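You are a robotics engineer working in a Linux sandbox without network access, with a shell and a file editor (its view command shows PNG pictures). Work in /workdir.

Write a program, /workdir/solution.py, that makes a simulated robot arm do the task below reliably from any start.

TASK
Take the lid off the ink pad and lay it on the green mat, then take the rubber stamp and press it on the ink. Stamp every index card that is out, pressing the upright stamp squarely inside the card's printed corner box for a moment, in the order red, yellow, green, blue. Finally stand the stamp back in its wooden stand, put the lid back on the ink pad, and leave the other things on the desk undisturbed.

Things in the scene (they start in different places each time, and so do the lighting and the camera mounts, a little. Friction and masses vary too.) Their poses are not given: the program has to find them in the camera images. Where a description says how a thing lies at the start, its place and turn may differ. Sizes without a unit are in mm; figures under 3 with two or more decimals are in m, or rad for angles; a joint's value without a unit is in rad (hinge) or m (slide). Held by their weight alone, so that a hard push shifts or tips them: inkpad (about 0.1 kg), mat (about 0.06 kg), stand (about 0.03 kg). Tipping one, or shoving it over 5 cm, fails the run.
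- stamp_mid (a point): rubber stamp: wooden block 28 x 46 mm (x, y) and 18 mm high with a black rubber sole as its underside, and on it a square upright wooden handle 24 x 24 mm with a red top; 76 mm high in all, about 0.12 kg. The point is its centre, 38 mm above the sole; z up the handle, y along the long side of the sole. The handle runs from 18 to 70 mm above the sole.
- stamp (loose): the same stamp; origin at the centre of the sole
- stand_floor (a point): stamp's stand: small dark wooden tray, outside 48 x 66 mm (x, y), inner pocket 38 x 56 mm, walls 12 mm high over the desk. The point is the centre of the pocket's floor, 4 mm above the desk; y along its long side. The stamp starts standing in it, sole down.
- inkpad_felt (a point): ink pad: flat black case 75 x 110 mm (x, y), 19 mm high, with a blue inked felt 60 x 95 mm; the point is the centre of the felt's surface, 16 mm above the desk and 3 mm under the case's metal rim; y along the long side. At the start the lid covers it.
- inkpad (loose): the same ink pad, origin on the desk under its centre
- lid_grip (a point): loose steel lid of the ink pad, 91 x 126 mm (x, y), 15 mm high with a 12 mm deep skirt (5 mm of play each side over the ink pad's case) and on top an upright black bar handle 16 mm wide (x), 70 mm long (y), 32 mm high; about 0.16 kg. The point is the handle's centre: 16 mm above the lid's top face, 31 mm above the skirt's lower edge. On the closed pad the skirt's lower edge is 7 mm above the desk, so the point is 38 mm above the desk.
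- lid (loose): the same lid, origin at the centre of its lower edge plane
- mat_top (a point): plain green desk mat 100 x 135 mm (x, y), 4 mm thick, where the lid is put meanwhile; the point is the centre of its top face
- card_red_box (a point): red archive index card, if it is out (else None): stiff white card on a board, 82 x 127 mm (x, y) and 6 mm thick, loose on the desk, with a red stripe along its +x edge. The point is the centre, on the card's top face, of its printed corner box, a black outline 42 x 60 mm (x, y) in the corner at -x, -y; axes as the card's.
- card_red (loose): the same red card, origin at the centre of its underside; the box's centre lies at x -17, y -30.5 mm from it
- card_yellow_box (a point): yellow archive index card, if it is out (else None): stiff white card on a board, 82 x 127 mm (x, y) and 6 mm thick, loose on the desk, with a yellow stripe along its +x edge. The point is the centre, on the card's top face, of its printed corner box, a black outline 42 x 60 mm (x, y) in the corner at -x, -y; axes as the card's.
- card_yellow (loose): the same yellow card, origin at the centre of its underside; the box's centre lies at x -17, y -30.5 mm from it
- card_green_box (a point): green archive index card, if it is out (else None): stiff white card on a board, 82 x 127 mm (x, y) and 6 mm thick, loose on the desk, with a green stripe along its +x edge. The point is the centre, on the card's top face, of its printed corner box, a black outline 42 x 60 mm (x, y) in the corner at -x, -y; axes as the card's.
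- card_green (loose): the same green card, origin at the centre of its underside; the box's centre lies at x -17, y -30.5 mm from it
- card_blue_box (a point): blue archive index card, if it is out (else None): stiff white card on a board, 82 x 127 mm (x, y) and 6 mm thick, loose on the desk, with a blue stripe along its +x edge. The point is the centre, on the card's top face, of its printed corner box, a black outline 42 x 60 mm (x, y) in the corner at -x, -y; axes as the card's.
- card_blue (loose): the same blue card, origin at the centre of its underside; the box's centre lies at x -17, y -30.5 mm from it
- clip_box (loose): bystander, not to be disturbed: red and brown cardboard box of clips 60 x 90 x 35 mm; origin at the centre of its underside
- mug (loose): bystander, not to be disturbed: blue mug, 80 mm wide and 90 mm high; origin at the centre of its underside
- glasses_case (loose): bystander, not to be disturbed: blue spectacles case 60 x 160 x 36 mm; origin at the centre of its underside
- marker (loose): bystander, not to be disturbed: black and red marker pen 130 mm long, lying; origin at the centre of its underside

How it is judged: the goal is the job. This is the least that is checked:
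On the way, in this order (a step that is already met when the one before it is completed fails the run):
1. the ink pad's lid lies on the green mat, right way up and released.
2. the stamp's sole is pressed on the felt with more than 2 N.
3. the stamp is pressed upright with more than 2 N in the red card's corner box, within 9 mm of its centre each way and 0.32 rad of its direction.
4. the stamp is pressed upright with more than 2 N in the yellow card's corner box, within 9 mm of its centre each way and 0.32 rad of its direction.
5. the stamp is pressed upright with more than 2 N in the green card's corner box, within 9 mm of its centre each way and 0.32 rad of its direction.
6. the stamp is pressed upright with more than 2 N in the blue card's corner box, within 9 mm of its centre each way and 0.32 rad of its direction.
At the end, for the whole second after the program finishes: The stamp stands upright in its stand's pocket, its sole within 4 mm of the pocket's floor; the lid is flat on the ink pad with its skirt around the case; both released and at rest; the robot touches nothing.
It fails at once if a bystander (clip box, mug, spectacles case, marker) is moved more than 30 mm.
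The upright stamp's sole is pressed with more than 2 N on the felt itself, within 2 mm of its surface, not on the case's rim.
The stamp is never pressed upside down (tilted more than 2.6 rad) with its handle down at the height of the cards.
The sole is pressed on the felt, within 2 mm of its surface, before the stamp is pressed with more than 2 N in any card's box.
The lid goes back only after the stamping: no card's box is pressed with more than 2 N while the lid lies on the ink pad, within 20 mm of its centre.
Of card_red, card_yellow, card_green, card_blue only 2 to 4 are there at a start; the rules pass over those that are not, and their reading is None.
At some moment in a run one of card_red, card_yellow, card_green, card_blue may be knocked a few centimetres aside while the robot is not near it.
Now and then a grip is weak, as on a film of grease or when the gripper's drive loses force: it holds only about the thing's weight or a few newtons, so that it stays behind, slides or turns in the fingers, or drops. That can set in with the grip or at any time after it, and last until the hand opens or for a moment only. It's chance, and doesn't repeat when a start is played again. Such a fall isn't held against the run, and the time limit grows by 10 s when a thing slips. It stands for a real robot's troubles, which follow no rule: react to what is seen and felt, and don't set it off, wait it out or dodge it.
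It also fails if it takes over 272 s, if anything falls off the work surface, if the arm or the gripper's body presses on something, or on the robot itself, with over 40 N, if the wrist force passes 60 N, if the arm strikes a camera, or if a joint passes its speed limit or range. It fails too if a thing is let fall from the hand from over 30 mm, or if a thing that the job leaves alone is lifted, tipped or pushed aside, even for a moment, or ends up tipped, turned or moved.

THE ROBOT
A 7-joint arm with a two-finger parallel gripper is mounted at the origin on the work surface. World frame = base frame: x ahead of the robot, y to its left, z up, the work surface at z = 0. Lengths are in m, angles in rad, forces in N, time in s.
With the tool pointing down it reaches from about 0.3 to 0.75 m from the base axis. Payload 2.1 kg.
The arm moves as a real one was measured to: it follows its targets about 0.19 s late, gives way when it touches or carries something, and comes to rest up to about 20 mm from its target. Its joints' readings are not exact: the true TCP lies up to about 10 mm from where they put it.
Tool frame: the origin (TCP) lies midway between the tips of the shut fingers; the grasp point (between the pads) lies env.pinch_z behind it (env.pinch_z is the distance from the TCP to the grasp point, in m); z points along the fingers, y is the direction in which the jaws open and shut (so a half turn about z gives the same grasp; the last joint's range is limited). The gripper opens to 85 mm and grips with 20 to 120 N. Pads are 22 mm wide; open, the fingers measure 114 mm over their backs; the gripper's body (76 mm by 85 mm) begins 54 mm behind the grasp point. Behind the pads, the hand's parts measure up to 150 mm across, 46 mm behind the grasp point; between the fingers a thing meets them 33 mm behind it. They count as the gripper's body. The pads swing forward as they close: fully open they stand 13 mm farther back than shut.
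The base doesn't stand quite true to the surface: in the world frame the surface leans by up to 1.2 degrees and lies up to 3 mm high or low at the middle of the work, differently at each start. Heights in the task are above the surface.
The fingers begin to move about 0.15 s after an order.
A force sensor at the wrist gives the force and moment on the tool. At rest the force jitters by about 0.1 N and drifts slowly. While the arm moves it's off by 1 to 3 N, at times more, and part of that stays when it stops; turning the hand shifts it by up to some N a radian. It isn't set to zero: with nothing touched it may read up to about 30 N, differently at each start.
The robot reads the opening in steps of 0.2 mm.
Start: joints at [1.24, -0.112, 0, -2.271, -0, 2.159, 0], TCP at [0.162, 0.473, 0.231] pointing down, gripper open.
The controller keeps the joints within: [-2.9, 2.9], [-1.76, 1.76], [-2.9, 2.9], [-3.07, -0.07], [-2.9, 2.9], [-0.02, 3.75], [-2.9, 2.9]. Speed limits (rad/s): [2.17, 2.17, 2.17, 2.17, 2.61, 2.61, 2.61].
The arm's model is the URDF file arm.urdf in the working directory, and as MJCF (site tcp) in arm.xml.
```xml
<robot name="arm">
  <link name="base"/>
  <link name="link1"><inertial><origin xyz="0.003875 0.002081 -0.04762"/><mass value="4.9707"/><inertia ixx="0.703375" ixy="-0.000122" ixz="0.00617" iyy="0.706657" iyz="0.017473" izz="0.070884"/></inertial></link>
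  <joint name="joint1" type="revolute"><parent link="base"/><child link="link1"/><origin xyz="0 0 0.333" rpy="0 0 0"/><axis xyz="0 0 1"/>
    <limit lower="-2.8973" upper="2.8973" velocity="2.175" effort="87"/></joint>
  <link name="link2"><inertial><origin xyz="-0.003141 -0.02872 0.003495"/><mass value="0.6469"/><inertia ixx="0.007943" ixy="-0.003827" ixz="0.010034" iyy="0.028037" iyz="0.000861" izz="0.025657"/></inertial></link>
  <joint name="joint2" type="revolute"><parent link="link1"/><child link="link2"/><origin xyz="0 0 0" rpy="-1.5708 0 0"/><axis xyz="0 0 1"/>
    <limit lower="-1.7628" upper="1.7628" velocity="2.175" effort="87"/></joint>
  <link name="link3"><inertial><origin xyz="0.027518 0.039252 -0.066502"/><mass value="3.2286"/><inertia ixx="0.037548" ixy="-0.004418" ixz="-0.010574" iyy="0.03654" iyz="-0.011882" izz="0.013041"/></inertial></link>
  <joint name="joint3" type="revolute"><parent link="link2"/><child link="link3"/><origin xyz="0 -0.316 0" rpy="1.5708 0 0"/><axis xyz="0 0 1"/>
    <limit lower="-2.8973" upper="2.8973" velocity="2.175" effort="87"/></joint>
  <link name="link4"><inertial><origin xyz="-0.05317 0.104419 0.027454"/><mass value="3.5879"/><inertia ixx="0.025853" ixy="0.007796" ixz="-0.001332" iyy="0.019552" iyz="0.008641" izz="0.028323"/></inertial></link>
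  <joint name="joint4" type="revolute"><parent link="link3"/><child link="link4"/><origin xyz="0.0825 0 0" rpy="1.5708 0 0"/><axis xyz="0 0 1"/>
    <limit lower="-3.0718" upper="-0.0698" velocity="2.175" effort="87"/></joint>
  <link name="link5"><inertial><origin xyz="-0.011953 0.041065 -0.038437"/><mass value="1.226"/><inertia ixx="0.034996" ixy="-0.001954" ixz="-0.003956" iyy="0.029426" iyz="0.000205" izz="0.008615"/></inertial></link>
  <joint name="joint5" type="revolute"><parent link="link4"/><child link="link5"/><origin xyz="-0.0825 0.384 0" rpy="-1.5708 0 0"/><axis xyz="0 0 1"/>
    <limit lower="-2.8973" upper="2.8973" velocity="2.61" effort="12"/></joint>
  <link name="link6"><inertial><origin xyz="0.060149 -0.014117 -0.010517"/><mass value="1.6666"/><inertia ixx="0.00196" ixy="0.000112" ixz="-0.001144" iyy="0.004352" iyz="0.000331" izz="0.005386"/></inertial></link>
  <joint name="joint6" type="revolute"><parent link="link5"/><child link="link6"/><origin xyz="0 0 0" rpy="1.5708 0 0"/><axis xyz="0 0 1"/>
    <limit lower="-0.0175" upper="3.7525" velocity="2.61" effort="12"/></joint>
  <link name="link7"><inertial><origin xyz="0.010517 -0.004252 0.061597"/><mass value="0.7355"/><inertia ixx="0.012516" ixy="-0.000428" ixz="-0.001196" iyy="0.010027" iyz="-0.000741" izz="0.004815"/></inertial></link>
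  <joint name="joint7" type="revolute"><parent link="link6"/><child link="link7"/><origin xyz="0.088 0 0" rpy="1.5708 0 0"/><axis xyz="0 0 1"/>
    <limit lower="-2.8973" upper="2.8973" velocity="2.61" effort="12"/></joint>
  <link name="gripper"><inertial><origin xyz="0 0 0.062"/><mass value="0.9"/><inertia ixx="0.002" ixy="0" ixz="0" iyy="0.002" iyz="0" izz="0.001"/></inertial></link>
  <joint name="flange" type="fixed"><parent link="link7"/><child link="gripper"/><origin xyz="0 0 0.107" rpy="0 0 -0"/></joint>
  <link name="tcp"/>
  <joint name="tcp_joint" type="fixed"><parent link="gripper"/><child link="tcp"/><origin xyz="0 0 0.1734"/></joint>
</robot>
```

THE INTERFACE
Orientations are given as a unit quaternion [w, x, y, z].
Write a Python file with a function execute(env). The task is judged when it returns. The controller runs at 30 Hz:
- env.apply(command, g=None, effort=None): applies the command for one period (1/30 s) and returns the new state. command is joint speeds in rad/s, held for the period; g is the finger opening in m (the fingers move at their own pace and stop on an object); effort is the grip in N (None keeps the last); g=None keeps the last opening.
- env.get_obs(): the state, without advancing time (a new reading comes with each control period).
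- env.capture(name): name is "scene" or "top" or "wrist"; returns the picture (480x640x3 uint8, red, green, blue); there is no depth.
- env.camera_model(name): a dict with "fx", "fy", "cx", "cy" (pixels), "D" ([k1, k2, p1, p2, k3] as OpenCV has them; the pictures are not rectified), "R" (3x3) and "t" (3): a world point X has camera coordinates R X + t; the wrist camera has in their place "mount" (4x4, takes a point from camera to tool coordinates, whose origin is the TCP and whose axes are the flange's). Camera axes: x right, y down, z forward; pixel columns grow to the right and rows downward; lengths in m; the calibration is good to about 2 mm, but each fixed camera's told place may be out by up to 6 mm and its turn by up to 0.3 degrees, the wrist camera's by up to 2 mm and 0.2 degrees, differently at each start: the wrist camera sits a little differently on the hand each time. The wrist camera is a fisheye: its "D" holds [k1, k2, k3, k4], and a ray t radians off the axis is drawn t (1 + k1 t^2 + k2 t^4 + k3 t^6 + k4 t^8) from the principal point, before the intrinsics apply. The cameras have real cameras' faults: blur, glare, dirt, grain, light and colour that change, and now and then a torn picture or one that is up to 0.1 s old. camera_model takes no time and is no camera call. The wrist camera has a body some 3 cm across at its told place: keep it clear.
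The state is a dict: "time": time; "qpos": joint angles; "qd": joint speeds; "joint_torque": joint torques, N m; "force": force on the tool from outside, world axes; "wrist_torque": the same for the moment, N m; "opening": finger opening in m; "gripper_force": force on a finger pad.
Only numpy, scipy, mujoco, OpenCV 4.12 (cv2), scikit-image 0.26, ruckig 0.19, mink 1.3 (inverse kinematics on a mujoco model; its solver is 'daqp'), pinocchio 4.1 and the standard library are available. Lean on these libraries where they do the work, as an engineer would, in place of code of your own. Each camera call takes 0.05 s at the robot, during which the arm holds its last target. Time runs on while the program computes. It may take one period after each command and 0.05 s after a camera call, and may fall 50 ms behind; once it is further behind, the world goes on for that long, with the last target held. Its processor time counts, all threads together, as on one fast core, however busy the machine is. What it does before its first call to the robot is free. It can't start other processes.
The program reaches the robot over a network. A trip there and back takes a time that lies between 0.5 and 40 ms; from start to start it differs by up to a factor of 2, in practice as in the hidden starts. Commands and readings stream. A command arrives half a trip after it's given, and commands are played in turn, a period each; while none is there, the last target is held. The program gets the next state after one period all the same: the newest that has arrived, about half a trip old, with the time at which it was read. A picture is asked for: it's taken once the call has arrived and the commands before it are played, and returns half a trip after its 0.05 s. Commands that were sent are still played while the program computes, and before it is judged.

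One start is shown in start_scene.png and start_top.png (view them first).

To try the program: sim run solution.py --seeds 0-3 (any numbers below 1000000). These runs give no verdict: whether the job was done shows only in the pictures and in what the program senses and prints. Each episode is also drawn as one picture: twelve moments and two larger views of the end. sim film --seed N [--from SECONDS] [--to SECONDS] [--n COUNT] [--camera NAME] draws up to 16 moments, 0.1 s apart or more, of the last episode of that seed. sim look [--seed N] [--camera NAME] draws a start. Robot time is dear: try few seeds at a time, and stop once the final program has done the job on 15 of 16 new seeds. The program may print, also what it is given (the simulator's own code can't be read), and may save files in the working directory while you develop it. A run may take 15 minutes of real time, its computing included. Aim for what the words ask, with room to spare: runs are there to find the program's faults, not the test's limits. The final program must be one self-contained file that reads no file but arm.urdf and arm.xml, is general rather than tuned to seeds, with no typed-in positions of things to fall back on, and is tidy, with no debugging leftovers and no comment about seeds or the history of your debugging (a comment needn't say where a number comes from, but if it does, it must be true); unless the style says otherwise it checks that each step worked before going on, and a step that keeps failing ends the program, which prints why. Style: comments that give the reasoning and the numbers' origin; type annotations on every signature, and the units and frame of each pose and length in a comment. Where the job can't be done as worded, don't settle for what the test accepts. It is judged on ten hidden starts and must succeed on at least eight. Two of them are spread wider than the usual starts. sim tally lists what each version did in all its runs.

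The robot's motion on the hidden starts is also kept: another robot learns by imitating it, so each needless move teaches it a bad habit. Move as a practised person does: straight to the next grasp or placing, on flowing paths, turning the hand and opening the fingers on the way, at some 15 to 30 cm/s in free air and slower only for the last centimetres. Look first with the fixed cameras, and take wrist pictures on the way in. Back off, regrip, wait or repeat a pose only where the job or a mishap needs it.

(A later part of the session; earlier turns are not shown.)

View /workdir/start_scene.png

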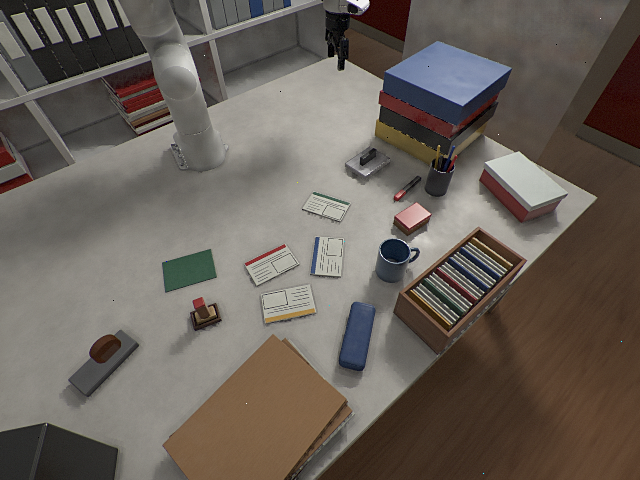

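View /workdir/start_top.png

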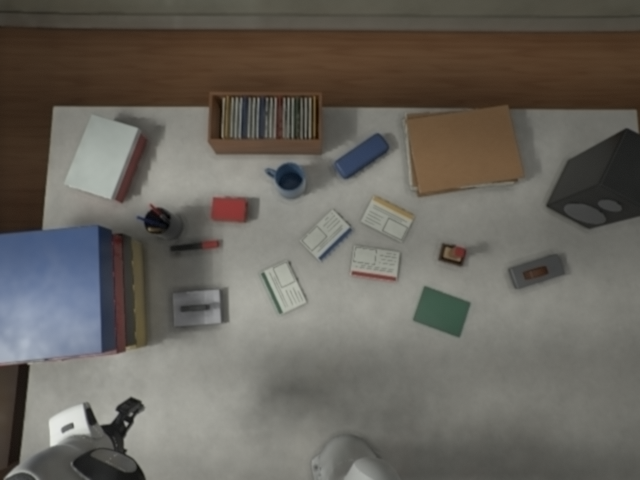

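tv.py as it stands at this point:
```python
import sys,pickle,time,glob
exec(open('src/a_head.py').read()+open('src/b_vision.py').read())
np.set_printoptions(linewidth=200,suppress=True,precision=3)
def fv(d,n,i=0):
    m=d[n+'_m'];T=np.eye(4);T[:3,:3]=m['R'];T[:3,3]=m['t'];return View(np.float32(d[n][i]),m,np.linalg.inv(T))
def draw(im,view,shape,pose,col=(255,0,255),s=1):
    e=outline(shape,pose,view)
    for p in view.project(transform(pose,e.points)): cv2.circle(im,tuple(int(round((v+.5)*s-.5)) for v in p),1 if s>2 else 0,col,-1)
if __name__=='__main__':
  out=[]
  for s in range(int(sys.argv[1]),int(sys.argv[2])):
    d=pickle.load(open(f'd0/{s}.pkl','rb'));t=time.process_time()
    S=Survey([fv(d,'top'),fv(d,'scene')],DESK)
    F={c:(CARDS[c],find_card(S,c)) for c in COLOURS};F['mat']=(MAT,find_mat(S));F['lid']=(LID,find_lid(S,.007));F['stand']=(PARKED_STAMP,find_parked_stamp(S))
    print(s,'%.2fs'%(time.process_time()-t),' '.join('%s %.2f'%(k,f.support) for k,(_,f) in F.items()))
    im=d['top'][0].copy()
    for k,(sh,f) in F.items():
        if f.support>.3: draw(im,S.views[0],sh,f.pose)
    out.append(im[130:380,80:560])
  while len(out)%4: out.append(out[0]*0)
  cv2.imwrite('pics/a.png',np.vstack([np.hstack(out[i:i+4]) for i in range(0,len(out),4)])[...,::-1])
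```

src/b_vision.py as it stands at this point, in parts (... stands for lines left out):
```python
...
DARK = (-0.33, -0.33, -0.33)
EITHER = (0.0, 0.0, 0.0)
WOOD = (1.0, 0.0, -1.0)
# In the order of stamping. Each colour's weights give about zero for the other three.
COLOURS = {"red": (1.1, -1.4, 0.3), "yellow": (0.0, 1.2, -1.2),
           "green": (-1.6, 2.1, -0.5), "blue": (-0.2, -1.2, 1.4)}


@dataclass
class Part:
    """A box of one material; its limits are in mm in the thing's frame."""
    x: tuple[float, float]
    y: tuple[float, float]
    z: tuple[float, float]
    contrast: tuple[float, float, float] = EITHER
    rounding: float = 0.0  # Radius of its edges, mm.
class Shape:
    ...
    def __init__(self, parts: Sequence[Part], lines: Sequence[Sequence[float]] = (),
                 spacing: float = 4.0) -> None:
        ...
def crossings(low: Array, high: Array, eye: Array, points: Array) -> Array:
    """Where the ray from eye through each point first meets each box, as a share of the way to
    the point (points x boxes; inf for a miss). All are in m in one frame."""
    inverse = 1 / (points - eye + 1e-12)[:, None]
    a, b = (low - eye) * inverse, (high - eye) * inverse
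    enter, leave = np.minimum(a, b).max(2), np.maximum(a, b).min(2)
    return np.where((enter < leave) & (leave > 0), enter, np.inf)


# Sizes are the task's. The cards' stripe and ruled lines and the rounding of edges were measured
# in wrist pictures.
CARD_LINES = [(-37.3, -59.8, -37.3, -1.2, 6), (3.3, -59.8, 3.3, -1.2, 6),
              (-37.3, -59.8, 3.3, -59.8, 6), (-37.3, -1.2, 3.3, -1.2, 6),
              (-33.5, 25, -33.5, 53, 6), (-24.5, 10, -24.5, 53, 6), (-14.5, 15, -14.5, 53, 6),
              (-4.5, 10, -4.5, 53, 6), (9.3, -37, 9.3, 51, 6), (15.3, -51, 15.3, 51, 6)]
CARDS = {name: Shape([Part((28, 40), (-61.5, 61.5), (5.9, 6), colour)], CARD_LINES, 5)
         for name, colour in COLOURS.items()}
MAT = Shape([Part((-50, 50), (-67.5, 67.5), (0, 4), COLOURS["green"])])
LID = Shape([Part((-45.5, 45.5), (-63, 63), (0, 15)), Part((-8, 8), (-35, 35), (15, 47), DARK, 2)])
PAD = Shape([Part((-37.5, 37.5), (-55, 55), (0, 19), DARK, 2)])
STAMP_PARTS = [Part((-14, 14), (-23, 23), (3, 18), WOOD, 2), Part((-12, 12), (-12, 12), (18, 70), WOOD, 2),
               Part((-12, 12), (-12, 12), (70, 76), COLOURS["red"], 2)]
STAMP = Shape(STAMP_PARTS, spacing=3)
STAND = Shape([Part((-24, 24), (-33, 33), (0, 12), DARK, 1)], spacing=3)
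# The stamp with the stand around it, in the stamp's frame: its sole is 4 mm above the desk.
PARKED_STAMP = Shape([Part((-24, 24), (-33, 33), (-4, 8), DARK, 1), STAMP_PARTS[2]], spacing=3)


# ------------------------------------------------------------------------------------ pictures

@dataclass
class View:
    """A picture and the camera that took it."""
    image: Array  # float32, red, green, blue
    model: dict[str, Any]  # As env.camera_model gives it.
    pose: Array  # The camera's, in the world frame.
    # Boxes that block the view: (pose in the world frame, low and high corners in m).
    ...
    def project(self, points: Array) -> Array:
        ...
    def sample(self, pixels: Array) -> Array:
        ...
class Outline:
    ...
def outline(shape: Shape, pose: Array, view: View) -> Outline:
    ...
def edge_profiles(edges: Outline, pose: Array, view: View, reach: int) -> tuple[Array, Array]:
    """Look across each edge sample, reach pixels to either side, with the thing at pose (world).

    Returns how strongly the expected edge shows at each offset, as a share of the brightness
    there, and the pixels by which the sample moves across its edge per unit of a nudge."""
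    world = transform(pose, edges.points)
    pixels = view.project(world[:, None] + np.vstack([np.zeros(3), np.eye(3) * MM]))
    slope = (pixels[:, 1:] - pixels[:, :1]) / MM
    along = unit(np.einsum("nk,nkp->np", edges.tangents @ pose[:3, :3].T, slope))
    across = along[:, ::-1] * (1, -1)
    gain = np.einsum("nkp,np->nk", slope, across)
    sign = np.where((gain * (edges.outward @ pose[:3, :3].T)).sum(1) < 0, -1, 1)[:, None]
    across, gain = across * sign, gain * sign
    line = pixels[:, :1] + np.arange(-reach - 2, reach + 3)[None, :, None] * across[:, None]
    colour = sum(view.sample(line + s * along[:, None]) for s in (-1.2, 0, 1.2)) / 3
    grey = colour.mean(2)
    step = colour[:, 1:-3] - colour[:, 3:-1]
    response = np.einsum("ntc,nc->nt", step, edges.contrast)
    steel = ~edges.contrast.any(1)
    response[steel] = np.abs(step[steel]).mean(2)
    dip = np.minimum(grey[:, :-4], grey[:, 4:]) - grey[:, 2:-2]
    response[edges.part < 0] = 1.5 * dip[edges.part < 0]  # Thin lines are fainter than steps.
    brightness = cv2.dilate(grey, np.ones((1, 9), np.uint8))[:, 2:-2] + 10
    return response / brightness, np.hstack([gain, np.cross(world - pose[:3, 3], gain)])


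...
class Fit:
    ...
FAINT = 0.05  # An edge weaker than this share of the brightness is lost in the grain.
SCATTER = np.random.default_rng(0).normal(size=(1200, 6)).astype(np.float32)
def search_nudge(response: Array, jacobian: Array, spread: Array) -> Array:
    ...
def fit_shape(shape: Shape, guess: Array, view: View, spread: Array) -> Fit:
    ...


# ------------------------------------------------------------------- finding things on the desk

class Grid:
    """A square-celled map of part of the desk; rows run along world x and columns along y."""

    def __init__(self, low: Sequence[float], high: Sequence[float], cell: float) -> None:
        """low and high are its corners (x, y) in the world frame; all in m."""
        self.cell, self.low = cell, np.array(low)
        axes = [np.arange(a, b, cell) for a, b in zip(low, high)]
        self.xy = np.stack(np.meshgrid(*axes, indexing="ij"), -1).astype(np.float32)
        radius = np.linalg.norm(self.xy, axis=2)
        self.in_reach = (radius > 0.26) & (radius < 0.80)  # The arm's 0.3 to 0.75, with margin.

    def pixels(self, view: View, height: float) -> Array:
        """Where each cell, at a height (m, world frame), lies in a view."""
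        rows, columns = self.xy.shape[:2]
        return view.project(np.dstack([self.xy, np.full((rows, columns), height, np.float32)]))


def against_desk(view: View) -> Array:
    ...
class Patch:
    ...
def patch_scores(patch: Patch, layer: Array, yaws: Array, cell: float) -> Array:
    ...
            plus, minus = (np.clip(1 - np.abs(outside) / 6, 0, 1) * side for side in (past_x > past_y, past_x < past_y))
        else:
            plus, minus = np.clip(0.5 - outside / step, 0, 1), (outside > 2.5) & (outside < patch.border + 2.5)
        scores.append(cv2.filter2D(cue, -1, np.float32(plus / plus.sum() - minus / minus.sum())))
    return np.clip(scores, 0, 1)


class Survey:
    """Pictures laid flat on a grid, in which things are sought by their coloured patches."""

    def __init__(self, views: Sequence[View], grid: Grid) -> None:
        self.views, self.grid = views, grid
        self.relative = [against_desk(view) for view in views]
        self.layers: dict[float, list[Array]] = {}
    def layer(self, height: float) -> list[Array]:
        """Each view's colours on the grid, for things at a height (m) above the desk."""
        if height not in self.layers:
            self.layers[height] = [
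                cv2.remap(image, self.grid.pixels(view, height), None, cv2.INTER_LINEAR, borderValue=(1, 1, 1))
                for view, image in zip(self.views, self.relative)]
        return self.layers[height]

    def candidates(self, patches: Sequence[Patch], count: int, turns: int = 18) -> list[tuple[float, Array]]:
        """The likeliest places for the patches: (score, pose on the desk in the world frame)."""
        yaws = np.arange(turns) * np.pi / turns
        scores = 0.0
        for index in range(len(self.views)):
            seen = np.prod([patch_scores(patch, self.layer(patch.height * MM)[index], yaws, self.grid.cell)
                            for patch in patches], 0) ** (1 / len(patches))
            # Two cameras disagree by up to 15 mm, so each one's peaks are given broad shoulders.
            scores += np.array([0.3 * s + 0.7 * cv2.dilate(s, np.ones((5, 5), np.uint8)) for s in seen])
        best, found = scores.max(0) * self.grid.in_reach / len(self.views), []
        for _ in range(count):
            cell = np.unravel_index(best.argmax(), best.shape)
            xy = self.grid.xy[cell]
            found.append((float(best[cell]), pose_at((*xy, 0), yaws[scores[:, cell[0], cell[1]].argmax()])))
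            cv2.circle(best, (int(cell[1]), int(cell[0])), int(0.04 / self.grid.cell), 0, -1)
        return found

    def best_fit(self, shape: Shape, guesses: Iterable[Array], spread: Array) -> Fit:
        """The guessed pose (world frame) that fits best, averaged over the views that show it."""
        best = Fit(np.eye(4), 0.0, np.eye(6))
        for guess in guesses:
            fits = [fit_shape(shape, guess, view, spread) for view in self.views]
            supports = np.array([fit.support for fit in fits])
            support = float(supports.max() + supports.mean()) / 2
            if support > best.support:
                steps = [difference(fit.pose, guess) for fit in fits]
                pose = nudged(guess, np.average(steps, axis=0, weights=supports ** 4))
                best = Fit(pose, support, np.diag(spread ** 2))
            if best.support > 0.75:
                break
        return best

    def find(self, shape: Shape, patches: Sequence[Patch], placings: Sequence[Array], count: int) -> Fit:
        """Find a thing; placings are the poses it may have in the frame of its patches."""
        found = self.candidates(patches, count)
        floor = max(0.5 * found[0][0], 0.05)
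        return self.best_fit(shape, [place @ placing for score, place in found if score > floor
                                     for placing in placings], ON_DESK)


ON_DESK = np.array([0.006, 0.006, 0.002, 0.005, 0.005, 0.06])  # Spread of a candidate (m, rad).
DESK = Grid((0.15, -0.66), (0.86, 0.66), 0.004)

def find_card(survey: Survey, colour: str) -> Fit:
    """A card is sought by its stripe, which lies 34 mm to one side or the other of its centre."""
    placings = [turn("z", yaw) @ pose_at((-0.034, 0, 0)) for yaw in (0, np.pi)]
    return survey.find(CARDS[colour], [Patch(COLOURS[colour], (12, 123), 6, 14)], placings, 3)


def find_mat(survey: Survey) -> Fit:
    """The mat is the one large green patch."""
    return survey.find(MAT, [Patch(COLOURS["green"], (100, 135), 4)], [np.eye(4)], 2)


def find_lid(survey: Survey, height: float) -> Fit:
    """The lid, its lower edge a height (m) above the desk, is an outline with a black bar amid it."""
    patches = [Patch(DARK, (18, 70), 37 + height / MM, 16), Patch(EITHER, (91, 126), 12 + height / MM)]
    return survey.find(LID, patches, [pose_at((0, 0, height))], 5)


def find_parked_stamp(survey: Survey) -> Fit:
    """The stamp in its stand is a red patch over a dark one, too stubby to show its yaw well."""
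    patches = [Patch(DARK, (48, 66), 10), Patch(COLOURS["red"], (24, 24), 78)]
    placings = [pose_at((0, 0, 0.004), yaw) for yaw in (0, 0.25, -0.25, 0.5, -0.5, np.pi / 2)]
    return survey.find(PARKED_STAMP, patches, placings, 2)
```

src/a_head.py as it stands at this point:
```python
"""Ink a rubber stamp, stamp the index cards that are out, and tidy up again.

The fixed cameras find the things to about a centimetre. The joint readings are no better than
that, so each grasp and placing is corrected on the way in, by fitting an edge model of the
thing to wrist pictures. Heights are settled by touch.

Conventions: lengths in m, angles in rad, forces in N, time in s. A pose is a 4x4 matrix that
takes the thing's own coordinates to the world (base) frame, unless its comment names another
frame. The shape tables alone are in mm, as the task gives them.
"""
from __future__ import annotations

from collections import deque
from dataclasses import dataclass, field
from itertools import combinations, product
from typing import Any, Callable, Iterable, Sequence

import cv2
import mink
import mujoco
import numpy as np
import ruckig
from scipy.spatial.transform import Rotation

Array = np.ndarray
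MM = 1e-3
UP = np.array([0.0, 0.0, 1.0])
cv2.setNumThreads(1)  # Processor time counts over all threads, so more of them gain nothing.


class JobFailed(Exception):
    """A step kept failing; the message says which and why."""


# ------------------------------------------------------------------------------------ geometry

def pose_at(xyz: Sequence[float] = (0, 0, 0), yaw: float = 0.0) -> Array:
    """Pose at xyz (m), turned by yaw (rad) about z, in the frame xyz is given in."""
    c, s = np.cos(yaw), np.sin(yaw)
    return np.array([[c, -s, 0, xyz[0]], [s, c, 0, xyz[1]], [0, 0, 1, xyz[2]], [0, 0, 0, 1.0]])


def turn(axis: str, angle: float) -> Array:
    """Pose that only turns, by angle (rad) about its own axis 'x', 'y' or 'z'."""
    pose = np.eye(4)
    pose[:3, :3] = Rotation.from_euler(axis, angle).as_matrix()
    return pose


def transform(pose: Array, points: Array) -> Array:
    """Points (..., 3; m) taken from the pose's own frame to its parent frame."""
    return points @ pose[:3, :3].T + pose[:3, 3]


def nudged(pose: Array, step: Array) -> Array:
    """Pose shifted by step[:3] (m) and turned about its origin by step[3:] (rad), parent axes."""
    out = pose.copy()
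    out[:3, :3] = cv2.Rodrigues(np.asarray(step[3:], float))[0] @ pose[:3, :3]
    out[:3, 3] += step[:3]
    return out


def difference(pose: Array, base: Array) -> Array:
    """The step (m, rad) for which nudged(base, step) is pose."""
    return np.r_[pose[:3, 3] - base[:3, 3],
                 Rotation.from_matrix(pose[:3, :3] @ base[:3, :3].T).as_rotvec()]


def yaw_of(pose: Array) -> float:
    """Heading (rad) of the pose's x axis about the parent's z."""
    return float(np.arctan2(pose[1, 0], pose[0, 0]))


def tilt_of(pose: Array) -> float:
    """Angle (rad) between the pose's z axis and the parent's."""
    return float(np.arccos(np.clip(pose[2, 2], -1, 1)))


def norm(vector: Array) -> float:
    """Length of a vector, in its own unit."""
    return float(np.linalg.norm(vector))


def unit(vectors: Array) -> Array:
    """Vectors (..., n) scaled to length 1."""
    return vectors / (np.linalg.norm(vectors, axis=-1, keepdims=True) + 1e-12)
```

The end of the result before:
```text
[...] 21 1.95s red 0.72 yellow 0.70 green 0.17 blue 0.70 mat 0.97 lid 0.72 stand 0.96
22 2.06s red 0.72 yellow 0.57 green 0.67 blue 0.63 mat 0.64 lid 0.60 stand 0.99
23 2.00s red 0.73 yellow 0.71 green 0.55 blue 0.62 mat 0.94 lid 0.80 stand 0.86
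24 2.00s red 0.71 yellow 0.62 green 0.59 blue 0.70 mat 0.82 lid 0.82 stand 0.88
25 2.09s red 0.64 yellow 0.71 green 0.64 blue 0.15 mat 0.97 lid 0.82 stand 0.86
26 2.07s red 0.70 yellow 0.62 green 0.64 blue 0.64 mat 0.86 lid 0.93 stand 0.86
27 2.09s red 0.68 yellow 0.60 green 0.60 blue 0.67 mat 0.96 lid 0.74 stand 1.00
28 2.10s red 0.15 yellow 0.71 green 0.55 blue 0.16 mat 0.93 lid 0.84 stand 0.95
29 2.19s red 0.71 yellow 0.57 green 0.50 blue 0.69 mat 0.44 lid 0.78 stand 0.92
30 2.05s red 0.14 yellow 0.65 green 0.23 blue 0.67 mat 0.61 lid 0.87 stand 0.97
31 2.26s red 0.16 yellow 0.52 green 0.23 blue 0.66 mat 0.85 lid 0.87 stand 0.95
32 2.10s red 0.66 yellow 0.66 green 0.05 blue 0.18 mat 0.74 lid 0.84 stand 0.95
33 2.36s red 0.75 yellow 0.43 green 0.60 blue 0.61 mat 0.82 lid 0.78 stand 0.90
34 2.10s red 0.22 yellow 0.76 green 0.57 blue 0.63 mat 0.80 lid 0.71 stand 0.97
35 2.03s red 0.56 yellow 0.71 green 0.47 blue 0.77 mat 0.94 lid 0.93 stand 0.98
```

```bash
cd /workdir; python - <<'E'
p='src/b_vision.py';s=open(p).read()
a=s.index('    def find(self');b=s.index('def find_mat')
s=s[:a]+'''    def guesses(self, patches: Sequence[Patch], placings: Sequence[Array], count: int) -> list[Array]:
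        """Poses (world frame) worth fitting; placings are those a thing may have about its patches."""
        found = self.candidates(patches, count)
        floor = max(0.5 * found[0][0], 0.05)
        return [place @ placing for score, place in found if score > floor for placing in placings]

    def paper_share(self, card: Array) -> float:
        """How much of a card at that pose (world frame) would look like white paper."""
        points = transform(card, np.dstack([*np.mgrid[-30:20:8, -50:51:10], np.full((7, 11), 6)]) * MM)
        colours = np.array([cv2.remap(image, view.project(points), None, cv2.INTER_LINEAR)
                            for view, image in zip(self.views, self.relative)])
        return float(((colours.min(-1) > 0.4) & (np.ptp(colours, axis=-1) < 0.2 * colours.max(-1))).mean())

    def heights(self) -> Array:
        """Upper bound (m) on what stands in each cell: how far up all views see something
        coloured or dark there."""
        solid, heights = np.ones(self.grid.in_reach.shape, bool), np.zeros(self.grid.in_reach.shape, np.float32)
        masks = []
        for image in self.relative:
            red, green, blue = cv2.split(cv2.blur(image, (3, 3)))
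            high, low = np.maximum(np.maximum(red, green), blue), np.minimum(np.minimum(red, green), blue)
            masks.append(cv2.dilate(np.uint8((high - low > 0.22 * high) | (high < 0.45)), np.ones((5, 5), np.uint8)))
        for level in np.arange(0.01, 0.18, 0.02):
            for view, mask in zip(self.views, masks):
                solid &= cv2.remap(mask, self.grid.pixels(view, level), None, cv2.INTER_NEAREST) > 0
            heights[solid] = level + 0.01
        return cv2.morphologyEx(heights, cv2.MORPH_OPEN, np.ones((3, 3), np.uint8))


ON_DESK = np.array([0.007, 0.007, 0.002, 0.005, 0.005, 0.06])  # Spread of a guess (m, rad).
DESK = Grid((0.15, -0.66), (0.86, 0.66), 0.004)


def find_card(survey: Survey, colour: str) -> Fit:
    """A card is sought by its stripe, which lies 34 mm to one side or the other of its centre."""
    placings = [turn("z", yaw) @ pose_at((-0.034, 0, 0)) for yaw in (0, np.pi)]
    guesses = survey.guesses([Patch(COLOURS[colour], (12, 123), 6, 14)], placings, 4)
    return survey.best_fit(CARDS[colour], [g for g in guesses if survey.paper_share(g) > 0.6], ON_DESK)


'''+s[b:]
s=s.replace('survey.find(MAT, [Patch(COLOURS["green"], (100, 135), 4)], [np.eye(4)], 2)','survey.best_fit(MAT, survey.guesses([Patch(COLOURS["green"], (100, 135), 4)], [np.eye(4)], 2), ON_DESK)')
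s=s.replace('survey.find(LID, patches, [pose_at((0, 0, height))], 5)','survey.best_fit(LID, survey.guesses(patches, [pose_at((0, 0, height))], 5), ON_DESK)')
s=s.replace('survey.find(PARKED_STAMP, patches, placings, 2)','survey.best_fit(PARKED_STAMP, survey.guesses(patches, placings, 2), ON_DESK)')
s=s.replace("    colour = sum(view.sample","    colour = sum(view.sample")
open(p,'w').write(s)
E
export OMP_NUM_THREADS=1; python tv.py 0 36 | awk '{print $1,$2,$4,$6,$8,$10,"|",$12,$14,$16}' | paste - - ; python - <<'E'
from tv import *
import cProfile,pstats
o=[]
for s in range(12):
    d=pickle.load(open(f'd0/{s}.pkl','rb'));S=Survey([fv(d,'top'),fv(d,'scene')],DESK);t=time.time();h=S.heights();t=time.time()-t
    o.append(np.hstack([np.uint8(np.clip(S.layer(0.)[0]*200,0,255))[...,::-1],cv2.applyColorMap(np.uint8(h/.18*255),cv2.COLORMAP_JET)]))
print(t)
cv2.imwrite('pics/a.png',np.vstack([np.hstack(o[i:i+3]) for i in range(0,12,3)]))
cProfile.run("[find_card(S,c) for c in COLOURS];find_mat(S);find_lid(S,.007);find_parked_stamp(S)",'/tmp/p');pstats.Stats('/tmp/p').sort_stats('tottime').print_stats(8)
E
```

View /workdir/pics/a.png

```text
0 2.49s 0.22 0.61 0.29 0.61 | 0.69 0.72 0.99	1 1.87s 0.71 0.79 0.58 0.00 | 0.79 0.90 0.93
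2 1.87s 0.79 0.62 0.51 0.21 | 0.71 0.78 0.99	3 2.05s 0.15 0.58 0.54 0.15 | 0.94 0.83 0.99
4 2.03s 0.55 0.84 0.57 0.69 | 0.91 0.69 1.00	5 1.94s 0.55 0.73 0.18 0.71 | 0.85 0.85 0.90
6 2.03s 0.73 0.67 0.66 0.64 | 0.90 0.86 0.94	7 1.98s 0.61 0.19 0.09 0.65 | 0.83 0.88 0.98
8 1.94s 0.70 0.20 0.61 0.78 | 0.87 0.88 0.98	9 1.95s 0.16 0.71 0.62 0.71 | 0.97 0.74 0.97
10 1.92s 0.61 0.62 0.63 0.61 | 0.94 0.89 0.96	11 1.90s 0.60 0.71 0.65 0.73 | 0.75 0.85 0.88
12 1.90s 0.14 0.62 0.21 0.65 | 0.96 0.87 0.88	13 1.94s 0.16 0.73 0.63 0.78 | 0.87 0.91 0.88
14 1.90s 0.74 0.27 0.57 0.20 | 0.80 0.90 0.93	15 1.81s 0.63 0.66 0.60 0.24 | 0.89 0.88 0.87
16 1.93s 0.64 0.61 0.70 0.65 | 0.83 0.88 0.88	17 1.77s 0.80 0.65 0.50 0.64 | 0.52 0.82 0.90
18 1.69s 0.66 0.80 0.77 0.66 | 0.92 0.82 0.90	19 1.74s 0.57 0.08 0.48 0.62 | 0.94 0.91 0.99
20 1.68s 0.61 0.61 0.16 0.75 | 0.49 0.82 0.95	21 1.84s 0.73 0.70 0.17 0.70 | 0.97 0.72 0.96
22 1.81s 0.72 0.58 0.67 0.64 | 0.67 0.63 0.99	23 1.79s 0.74 0.72 0.55 0.63 | 0.92 0.79 0.86
24 1.68s 0.68 0.61 0.62 0.70 | 0.84 0.86 0.87	25 1.76s 0.64 0.71 0.64 0.15 | 0.96 0.81 0.86
26 1.87s 0.70 0.62 0.65 0.64 | 0.85 0.93 0.86	27 1.81s 0.68 0.61 0.60 0.67 | 0.96 0.79 1.00
28 1.76s 0.14 0.70 0.55 0.12 | 0.93 0.85 0.96	29 1.86s 0.70 0.55 0.51 0.73 | 0.45 0.77 0.92
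30 1.89s 0.17 0.65 0.26 0.66 | 0.71 0.86 0.97	31 1.82s 0.16 0.52 0.20 0.66 | 0.86 0.86 0.97
32 1.76s 0.65 0.67 0.02 0.14 | 0.75 0.84 0.93	33 1.97s 0.75 0.12 0.60 0.60 | 0.82 0.78 0.88
34 2.07s 0.21 0.72 0.53 0.63 | 0.79 0.69 0.96	35 2.00s 0.57 0.71 0.47 0.77 | 0.94 0.93 0.98
0.06117963790893555
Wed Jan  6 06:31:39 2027    /tmp/p

         161956 function calls (161948 primitive calls) in 2.305 seconds

   Ordered by: internal time
   List reduced from 227 to 8 due to restriction <8>

   ncalls  tottime  percall  cumtime  percall filename:lineno(function)
      324    1.176    0.004    1.176    0.004 {filter2D}
      120    0.164    0.001    0.280    0.002 <string>:287(search_nudge)
     6741    0.122    0.000    0.122    0.000 {method 'reduce' of 'numpy.ufunc' objects}
      300    0.076    0.000    0.309    0.001 <string>:249(edge_profiles)
      544    0.075    0.000    0.103    0.000 <string>:183(project)
       18    0.049    0.003    1.290    0.072 <string>:380(patch_scores)
      964    0.042    0.000    0.042    0.000 {remap}
```

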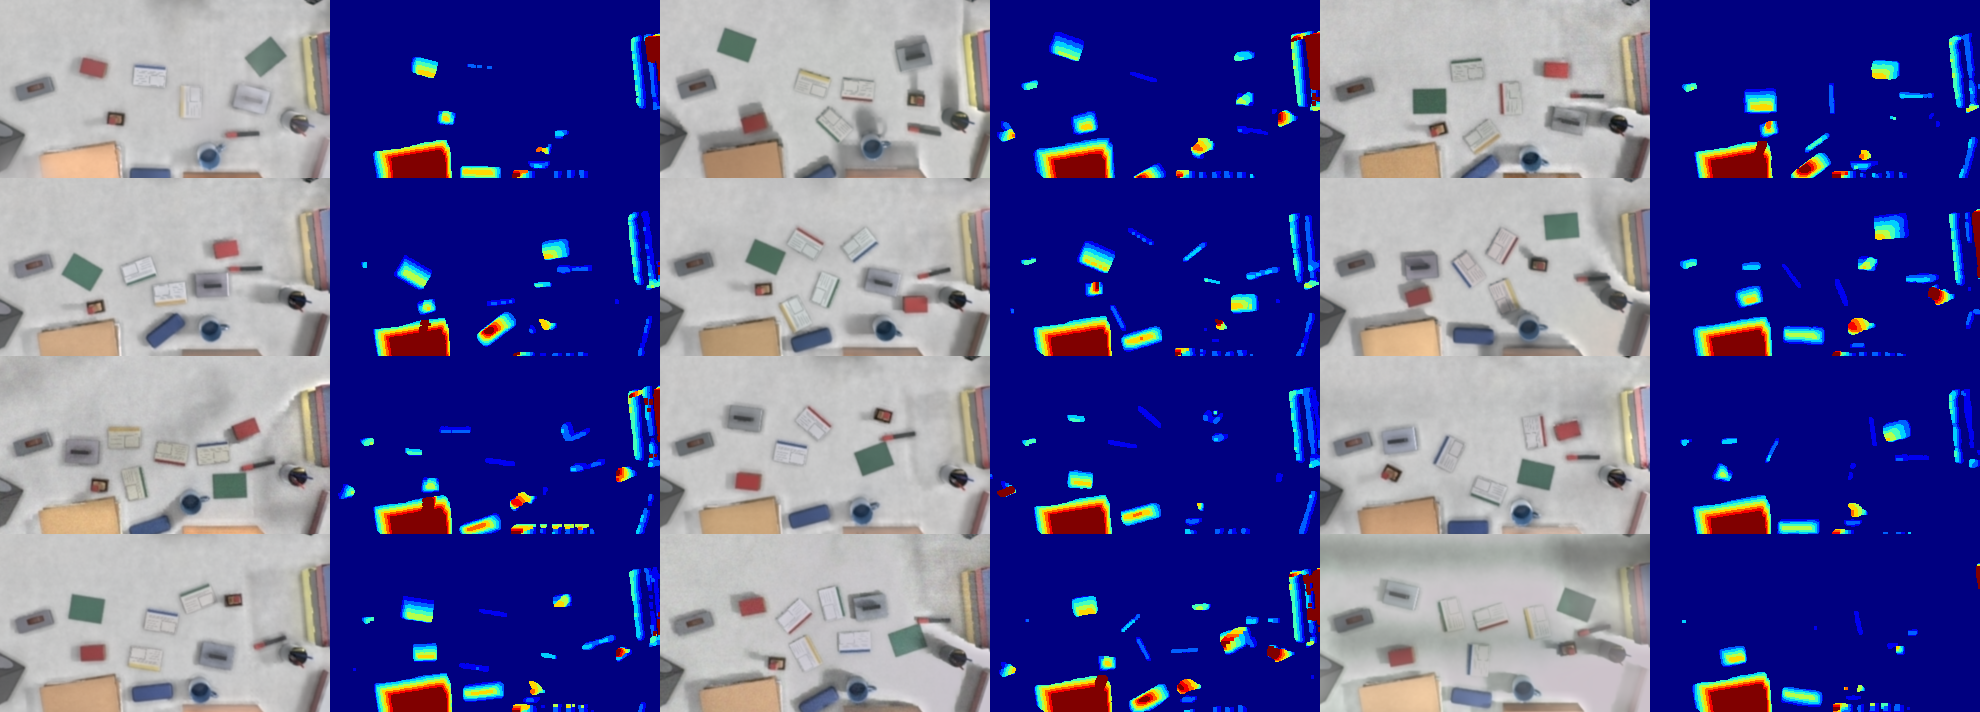

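```bash
cd /workdir; python - <<'E'
p='src/b_vision.py';s=open(p).read()
a=s.index('@dataclass\nclass Patch');b=s.index('class Survey')
s=s[:a]+'''@dataclass(frozen=True)
class Patch:
    """A level rectangle, centred on the place sought, that stands out from its border."""
    contrast: tuple[float, float, float]
    size: tuple[float, float]  # mm, along the thing's x and y
    border: float = 9.0  # mm


CELL = 0.004  # m; side of a grid's cells, about what a fixed camera resolves.
YAWS = np.arange(18) * np.pi / 18  # rad; the turns at which a patch is tried.
STRIPE = {name: Patch(colour, (12, 123), 14) for name, colour in COLOURS.items()}
MAT_FACE = Patch(COLOURS["green"], (100, 135))
LID_BAR, LID_FACE = Patch(DARK, (18, 70), 16), Patch(EITHER, (91, 126))
STAND_FACE, STAMP_TOP = Patch(DARK, (48, 66)), Patch(COLOURS["red"], (24, 24))
MUG_MOUTH = Patch(COLOURS["blue"], (66, 66), 16)


@cache
def patch_filters(patch: Patch, shape: tuple[int, int]) -> Array:
    """Spectra of the filters that match a patch at each of YAWS, for a grid of that shape."""
    half, step = np.array(patch.size) / 2, CELL / MM
    x, y = np.meshgrid(*(fft.fftfreq(n, 1 / n) * step for n in shape), indexing="ij")
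    kernels = []
    for c, s in zip(np.cos(YAWS), np.sin(YAWS)):
        past_x, past_y = np.abs(c * x + s * y) - half[0], np.abs(c * y - s * x) - half[1]
        outside = np.maximum(past_x, past_y)
        if patch.contrast == EITHER:  # Its long sides less its short sides.
            rim = np.clip(1 - np.abs(outside) / 6, 0, 1)
            plus, minus = rim * (past_x > past_y), rim * (past_x < past_y)
        else:  # Its inside less its border.
            plus, minus = np.clip(0.5 - outside / step, 0, 1), (outside > 2.5) & (outside < patch.border + 2.5)
        kernels.append(plus / plus.sum() - minus / minus.sum())
    return fft.rfft2(np.float32(kernels))


def patch_scores(patch: Patch, layer: Array) -> Array:
    """How well (0 to 1) the patch matches at each of YAWS and each cell of a survey's layer."""
    red, green, blue = cv2.split(layer)
    grey = (red + green + blue) / 3
    if patch.contrast == EITHER:
        # With no known colour, go by the direction of edges, as a doubled angle.
        gx, gy = cv2.Sobel(grey, -1, 0, 1), cv2.Sobel(grey, -1, 1, 0)
        power = gx * gx + gy * gy + 0.05
        doubled = np.float32(2 * YAWS)[:, None, None]
        spectrum = (np.cos(doubled) * fft.rfft2((gx * gx - gy * gy) / power)
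                    + np.sin(doubled) * fft.rfft2(2 * gx * gy / power))
    else:
        if patch.contrast == DARK:
            cue = -0.6 * np.log(np.maximum(np.maximum(red, green), blue).clip(0.05, 1))
        else:
            cue = np.clip(3 * (layer @ np.float32(patch.contrast)) / (grey + 0.3), 0, 1)
        # The top-hat takes out whatever is much broader than the patch.
        broad = np.ones((int((min(patch.size) + 36) * MM / CELL) | 1,) * 2, np.uint8)
        spectrum = fft.rfft2(cv2.morphologyEx(cue, cv2.MORPH_TOPHAT, broad))
    return fft.irfft2(spectrum * patch_filters(patch, grey.shape), grey.shape).clip(0, 1)


'''+s[b:]
a=s.index('    def __init__(self, low: Seq');b=s.index('        self.xy =')
s=s[:a]+'''    def __init__(self, centre: Sequence[float], shape: tuple[int, int]) -> None:
        """centre is (x, y) in m in the world frame; shape counts its cells."""
        self.shape = shape
        axes = [middle + (np.arange(count) - count / 2) * CELL for middle, count in zip(centre, shape)]
'''+s[b:]
s=s.replace('''        rows, columns = self.xy.shape[:2]
        return view.project(np.dstack([self.xy, np.full((rows, columns), height, np.float32)]))''','''        return view.project(np.dstack([self.xy, np.full(self.shape, height, np.float32)]))''')
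s=s.replace("DESK = Grid((0.15, -0.66), (0.86, 0.66), 0.004)","DESK = Grid((0.5, 0.0), (180, 320))  # All that the arm reaches ahead of its base.")
a=s.index('    def candidates(');b=s.index('            # Two cameras disagree')
s=s[:a]+'''    def candidates(self, patches: dict[Patch, float], count: int) -> list[Array]:
        """The likeliest places (poses at z = 0, world frame) for patches that lie one above the
        other, each at its height (m)."""
        scores = 0.0
        for index in range(len(self.views)):
            seen = np.prod([patch_scores(patch, self.layer(height)[index])
                            for patch, height in patches.items()], 0) ** (1 / len(patches))
'''+s[b:]
a=s.index('        for _ in range(count):');b=s.index('    def best_fit')
s=s[:a]+'''        floor = max(0.5 * best.max(), 0.05)
        while len(found) < count and best.max() > floor:
            row, column = np.unravel_index(best.argmax(), best.shape)
            found.append(pose_at((*self.grid.xy[row, column], 0), YAWS[scores[:, row, column].argmax()]))
            cv2.circle(best, (int(column), int(row)), int(0.04 / CELL), 0, -1)
        return found

'''+s[b:]
a=s.index('    def guesses(');b=s.index('    def paper_share');s=s[:a]+s[b:]
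a=s.index('    def heights(');b=s.index('ON_DESK = ');s=s[:a].rstrip()+'\n\n\n'+s[b:]
a=s.index('def find_card')
s=s[:a]+'''def find_card(survey: Survey, colour: str) -> Fit:
    """A card is sought by its stripe, which lies 34 mm to one side or the other of its centre."""
    guesses = [place @ turn("z", yaw) @ pose_at((-0.034, 0, 0))
               for place in survey.candidates({STRIPE[colour]: 0.006}, 4) for yaw in (0, np.pi)]
    return survey.best_fit(CARDS[colour], [g for g in guesses if survey.paper_share(g) > 0.6], ON_DESK)


def find_mat(survey: Survey) -> Fit:
    """The mat is the one large green patch."""
    return survey.best_fit(MAT, survey.candidates({MAT_FACE: 0.004}, 2), ON_DESK)


def find_lid(survey: Survey) -> Fit:
    """The lid is an outline with a black bar amid it, its lower edge 0 to 7 mm above the desk."""
    places = survey.candidates({LID_BAR: 0.044, LID_FACE: 0.019}, 5)
    return survey.best_fit(LID, [place @ LID_ON_PAD for place in places], ON_DESK)


def find_parked_stamp(survey: Survey) -> Fit:
    """The stamp in its stand is a red patch over a dark one, too stubby to show its yaw well."""
    guesses = [place @ STAMP_IN_STAND @ turn("z", yaw)
               for place in survey.candidates({STAND_FACE: 0.010, STAMP_TOP: 0.078}, 2)
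               for yaw in (0, 0.25, -0.25, 0.5, -0.5, np.pi / 2)]
    return survey.best_fit(PARKED_STAMP, guesses, ON_DESK)


'''
s=s.replace('''# ------------------------------------------------------------------------------------ pictures''','''# Where one thing belongs on another: the pose of the first in the frame of the second (m).
LID_ON_PAD, LID_ON_MAT = pose_at((0, 0, 0.007)), pose_at((0, 0, 0.004))
STAMP_IN_STAND, STAMP_ON_FELT = pose_at((0, 0, 0.004)), pose_at((0, 0, 0.016))
STAMP_IN_BOX = pose_at((-0.017, -0.0305, 0.006))


# ------------------------------------------------------------------------------------ pictures''').replace("spacing=3)\n\n\n# Where one","spacing=3)\n\n# Where one")
open(p,'w').write(s)
p='src/a_head.py';s=open(p).read()
s=s.replace("from itertools","from functools import cache\nfrom itertools").replace("from scipy.spatial","from scipy import fft\nfrom scipy.spatial")
open(p,'w').write(s)
p='tv.py';s=open(p).read()
s=s.replace("find_lid(S,.007)","find_lid(S)").replace("    out.append(im[130","    for m in S.candidates({MUG_MOUTH:.075},2): cv2.circle(im,tuple(S.views[0].project(m[:3,3]+UP*.09).astype(int).tolist()),16,(255,255,0),1)\n    out.append(im[130")
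open(p,'w').write(s)
E
export OMP_NUM_THREADS=1; python tv.py 0 36 | awk '{print $1,$2,$4,$6,$8,$10,"|",$12,$14,$16}' | paste - - | tail -6
```

View /workdir/pics/a.png

```text
24 0.99s 0.71 0.61 0.58 0.69 | 0.92 0.80 0.96	25 0.97s 0.66 0.72 0.64 0.15 | 0.98 0.81 0.87
26 1.05s 0.71 0.61 0.65 0.64 | 0.83 0.93 0.86	27 1.03s 0.68 0.60 0.61 0.67 | 0.96 0.77 1.00
28 1.13s 0.14 0.71 0.52 0.13 | 0.93 0.82 0.95	29 1.27s 0.72 0.54 0.50 0.72 | 0.45 0.80 0.92
30 1.09s 0.15 0.65 0.26 0.65 | 0.82 0.87 0.97	31 1.12s 0.14 0.53 0.22 0.66 | 0.88 0.87 0.97
32 1.09s 0.63 0.65 0.02 0.14 | 0.74 0.83 0.93	33 0.89s 0.75 0.10 0.60 0.60 | 0.82 0.78 0.88
34 1.13s 0.21 0.76 0.53 0.70 | 0.78 0.70 0.97	35 1.06s 0.57 0.70 0.47 0.77 | 0.94 0.92 0.98
```

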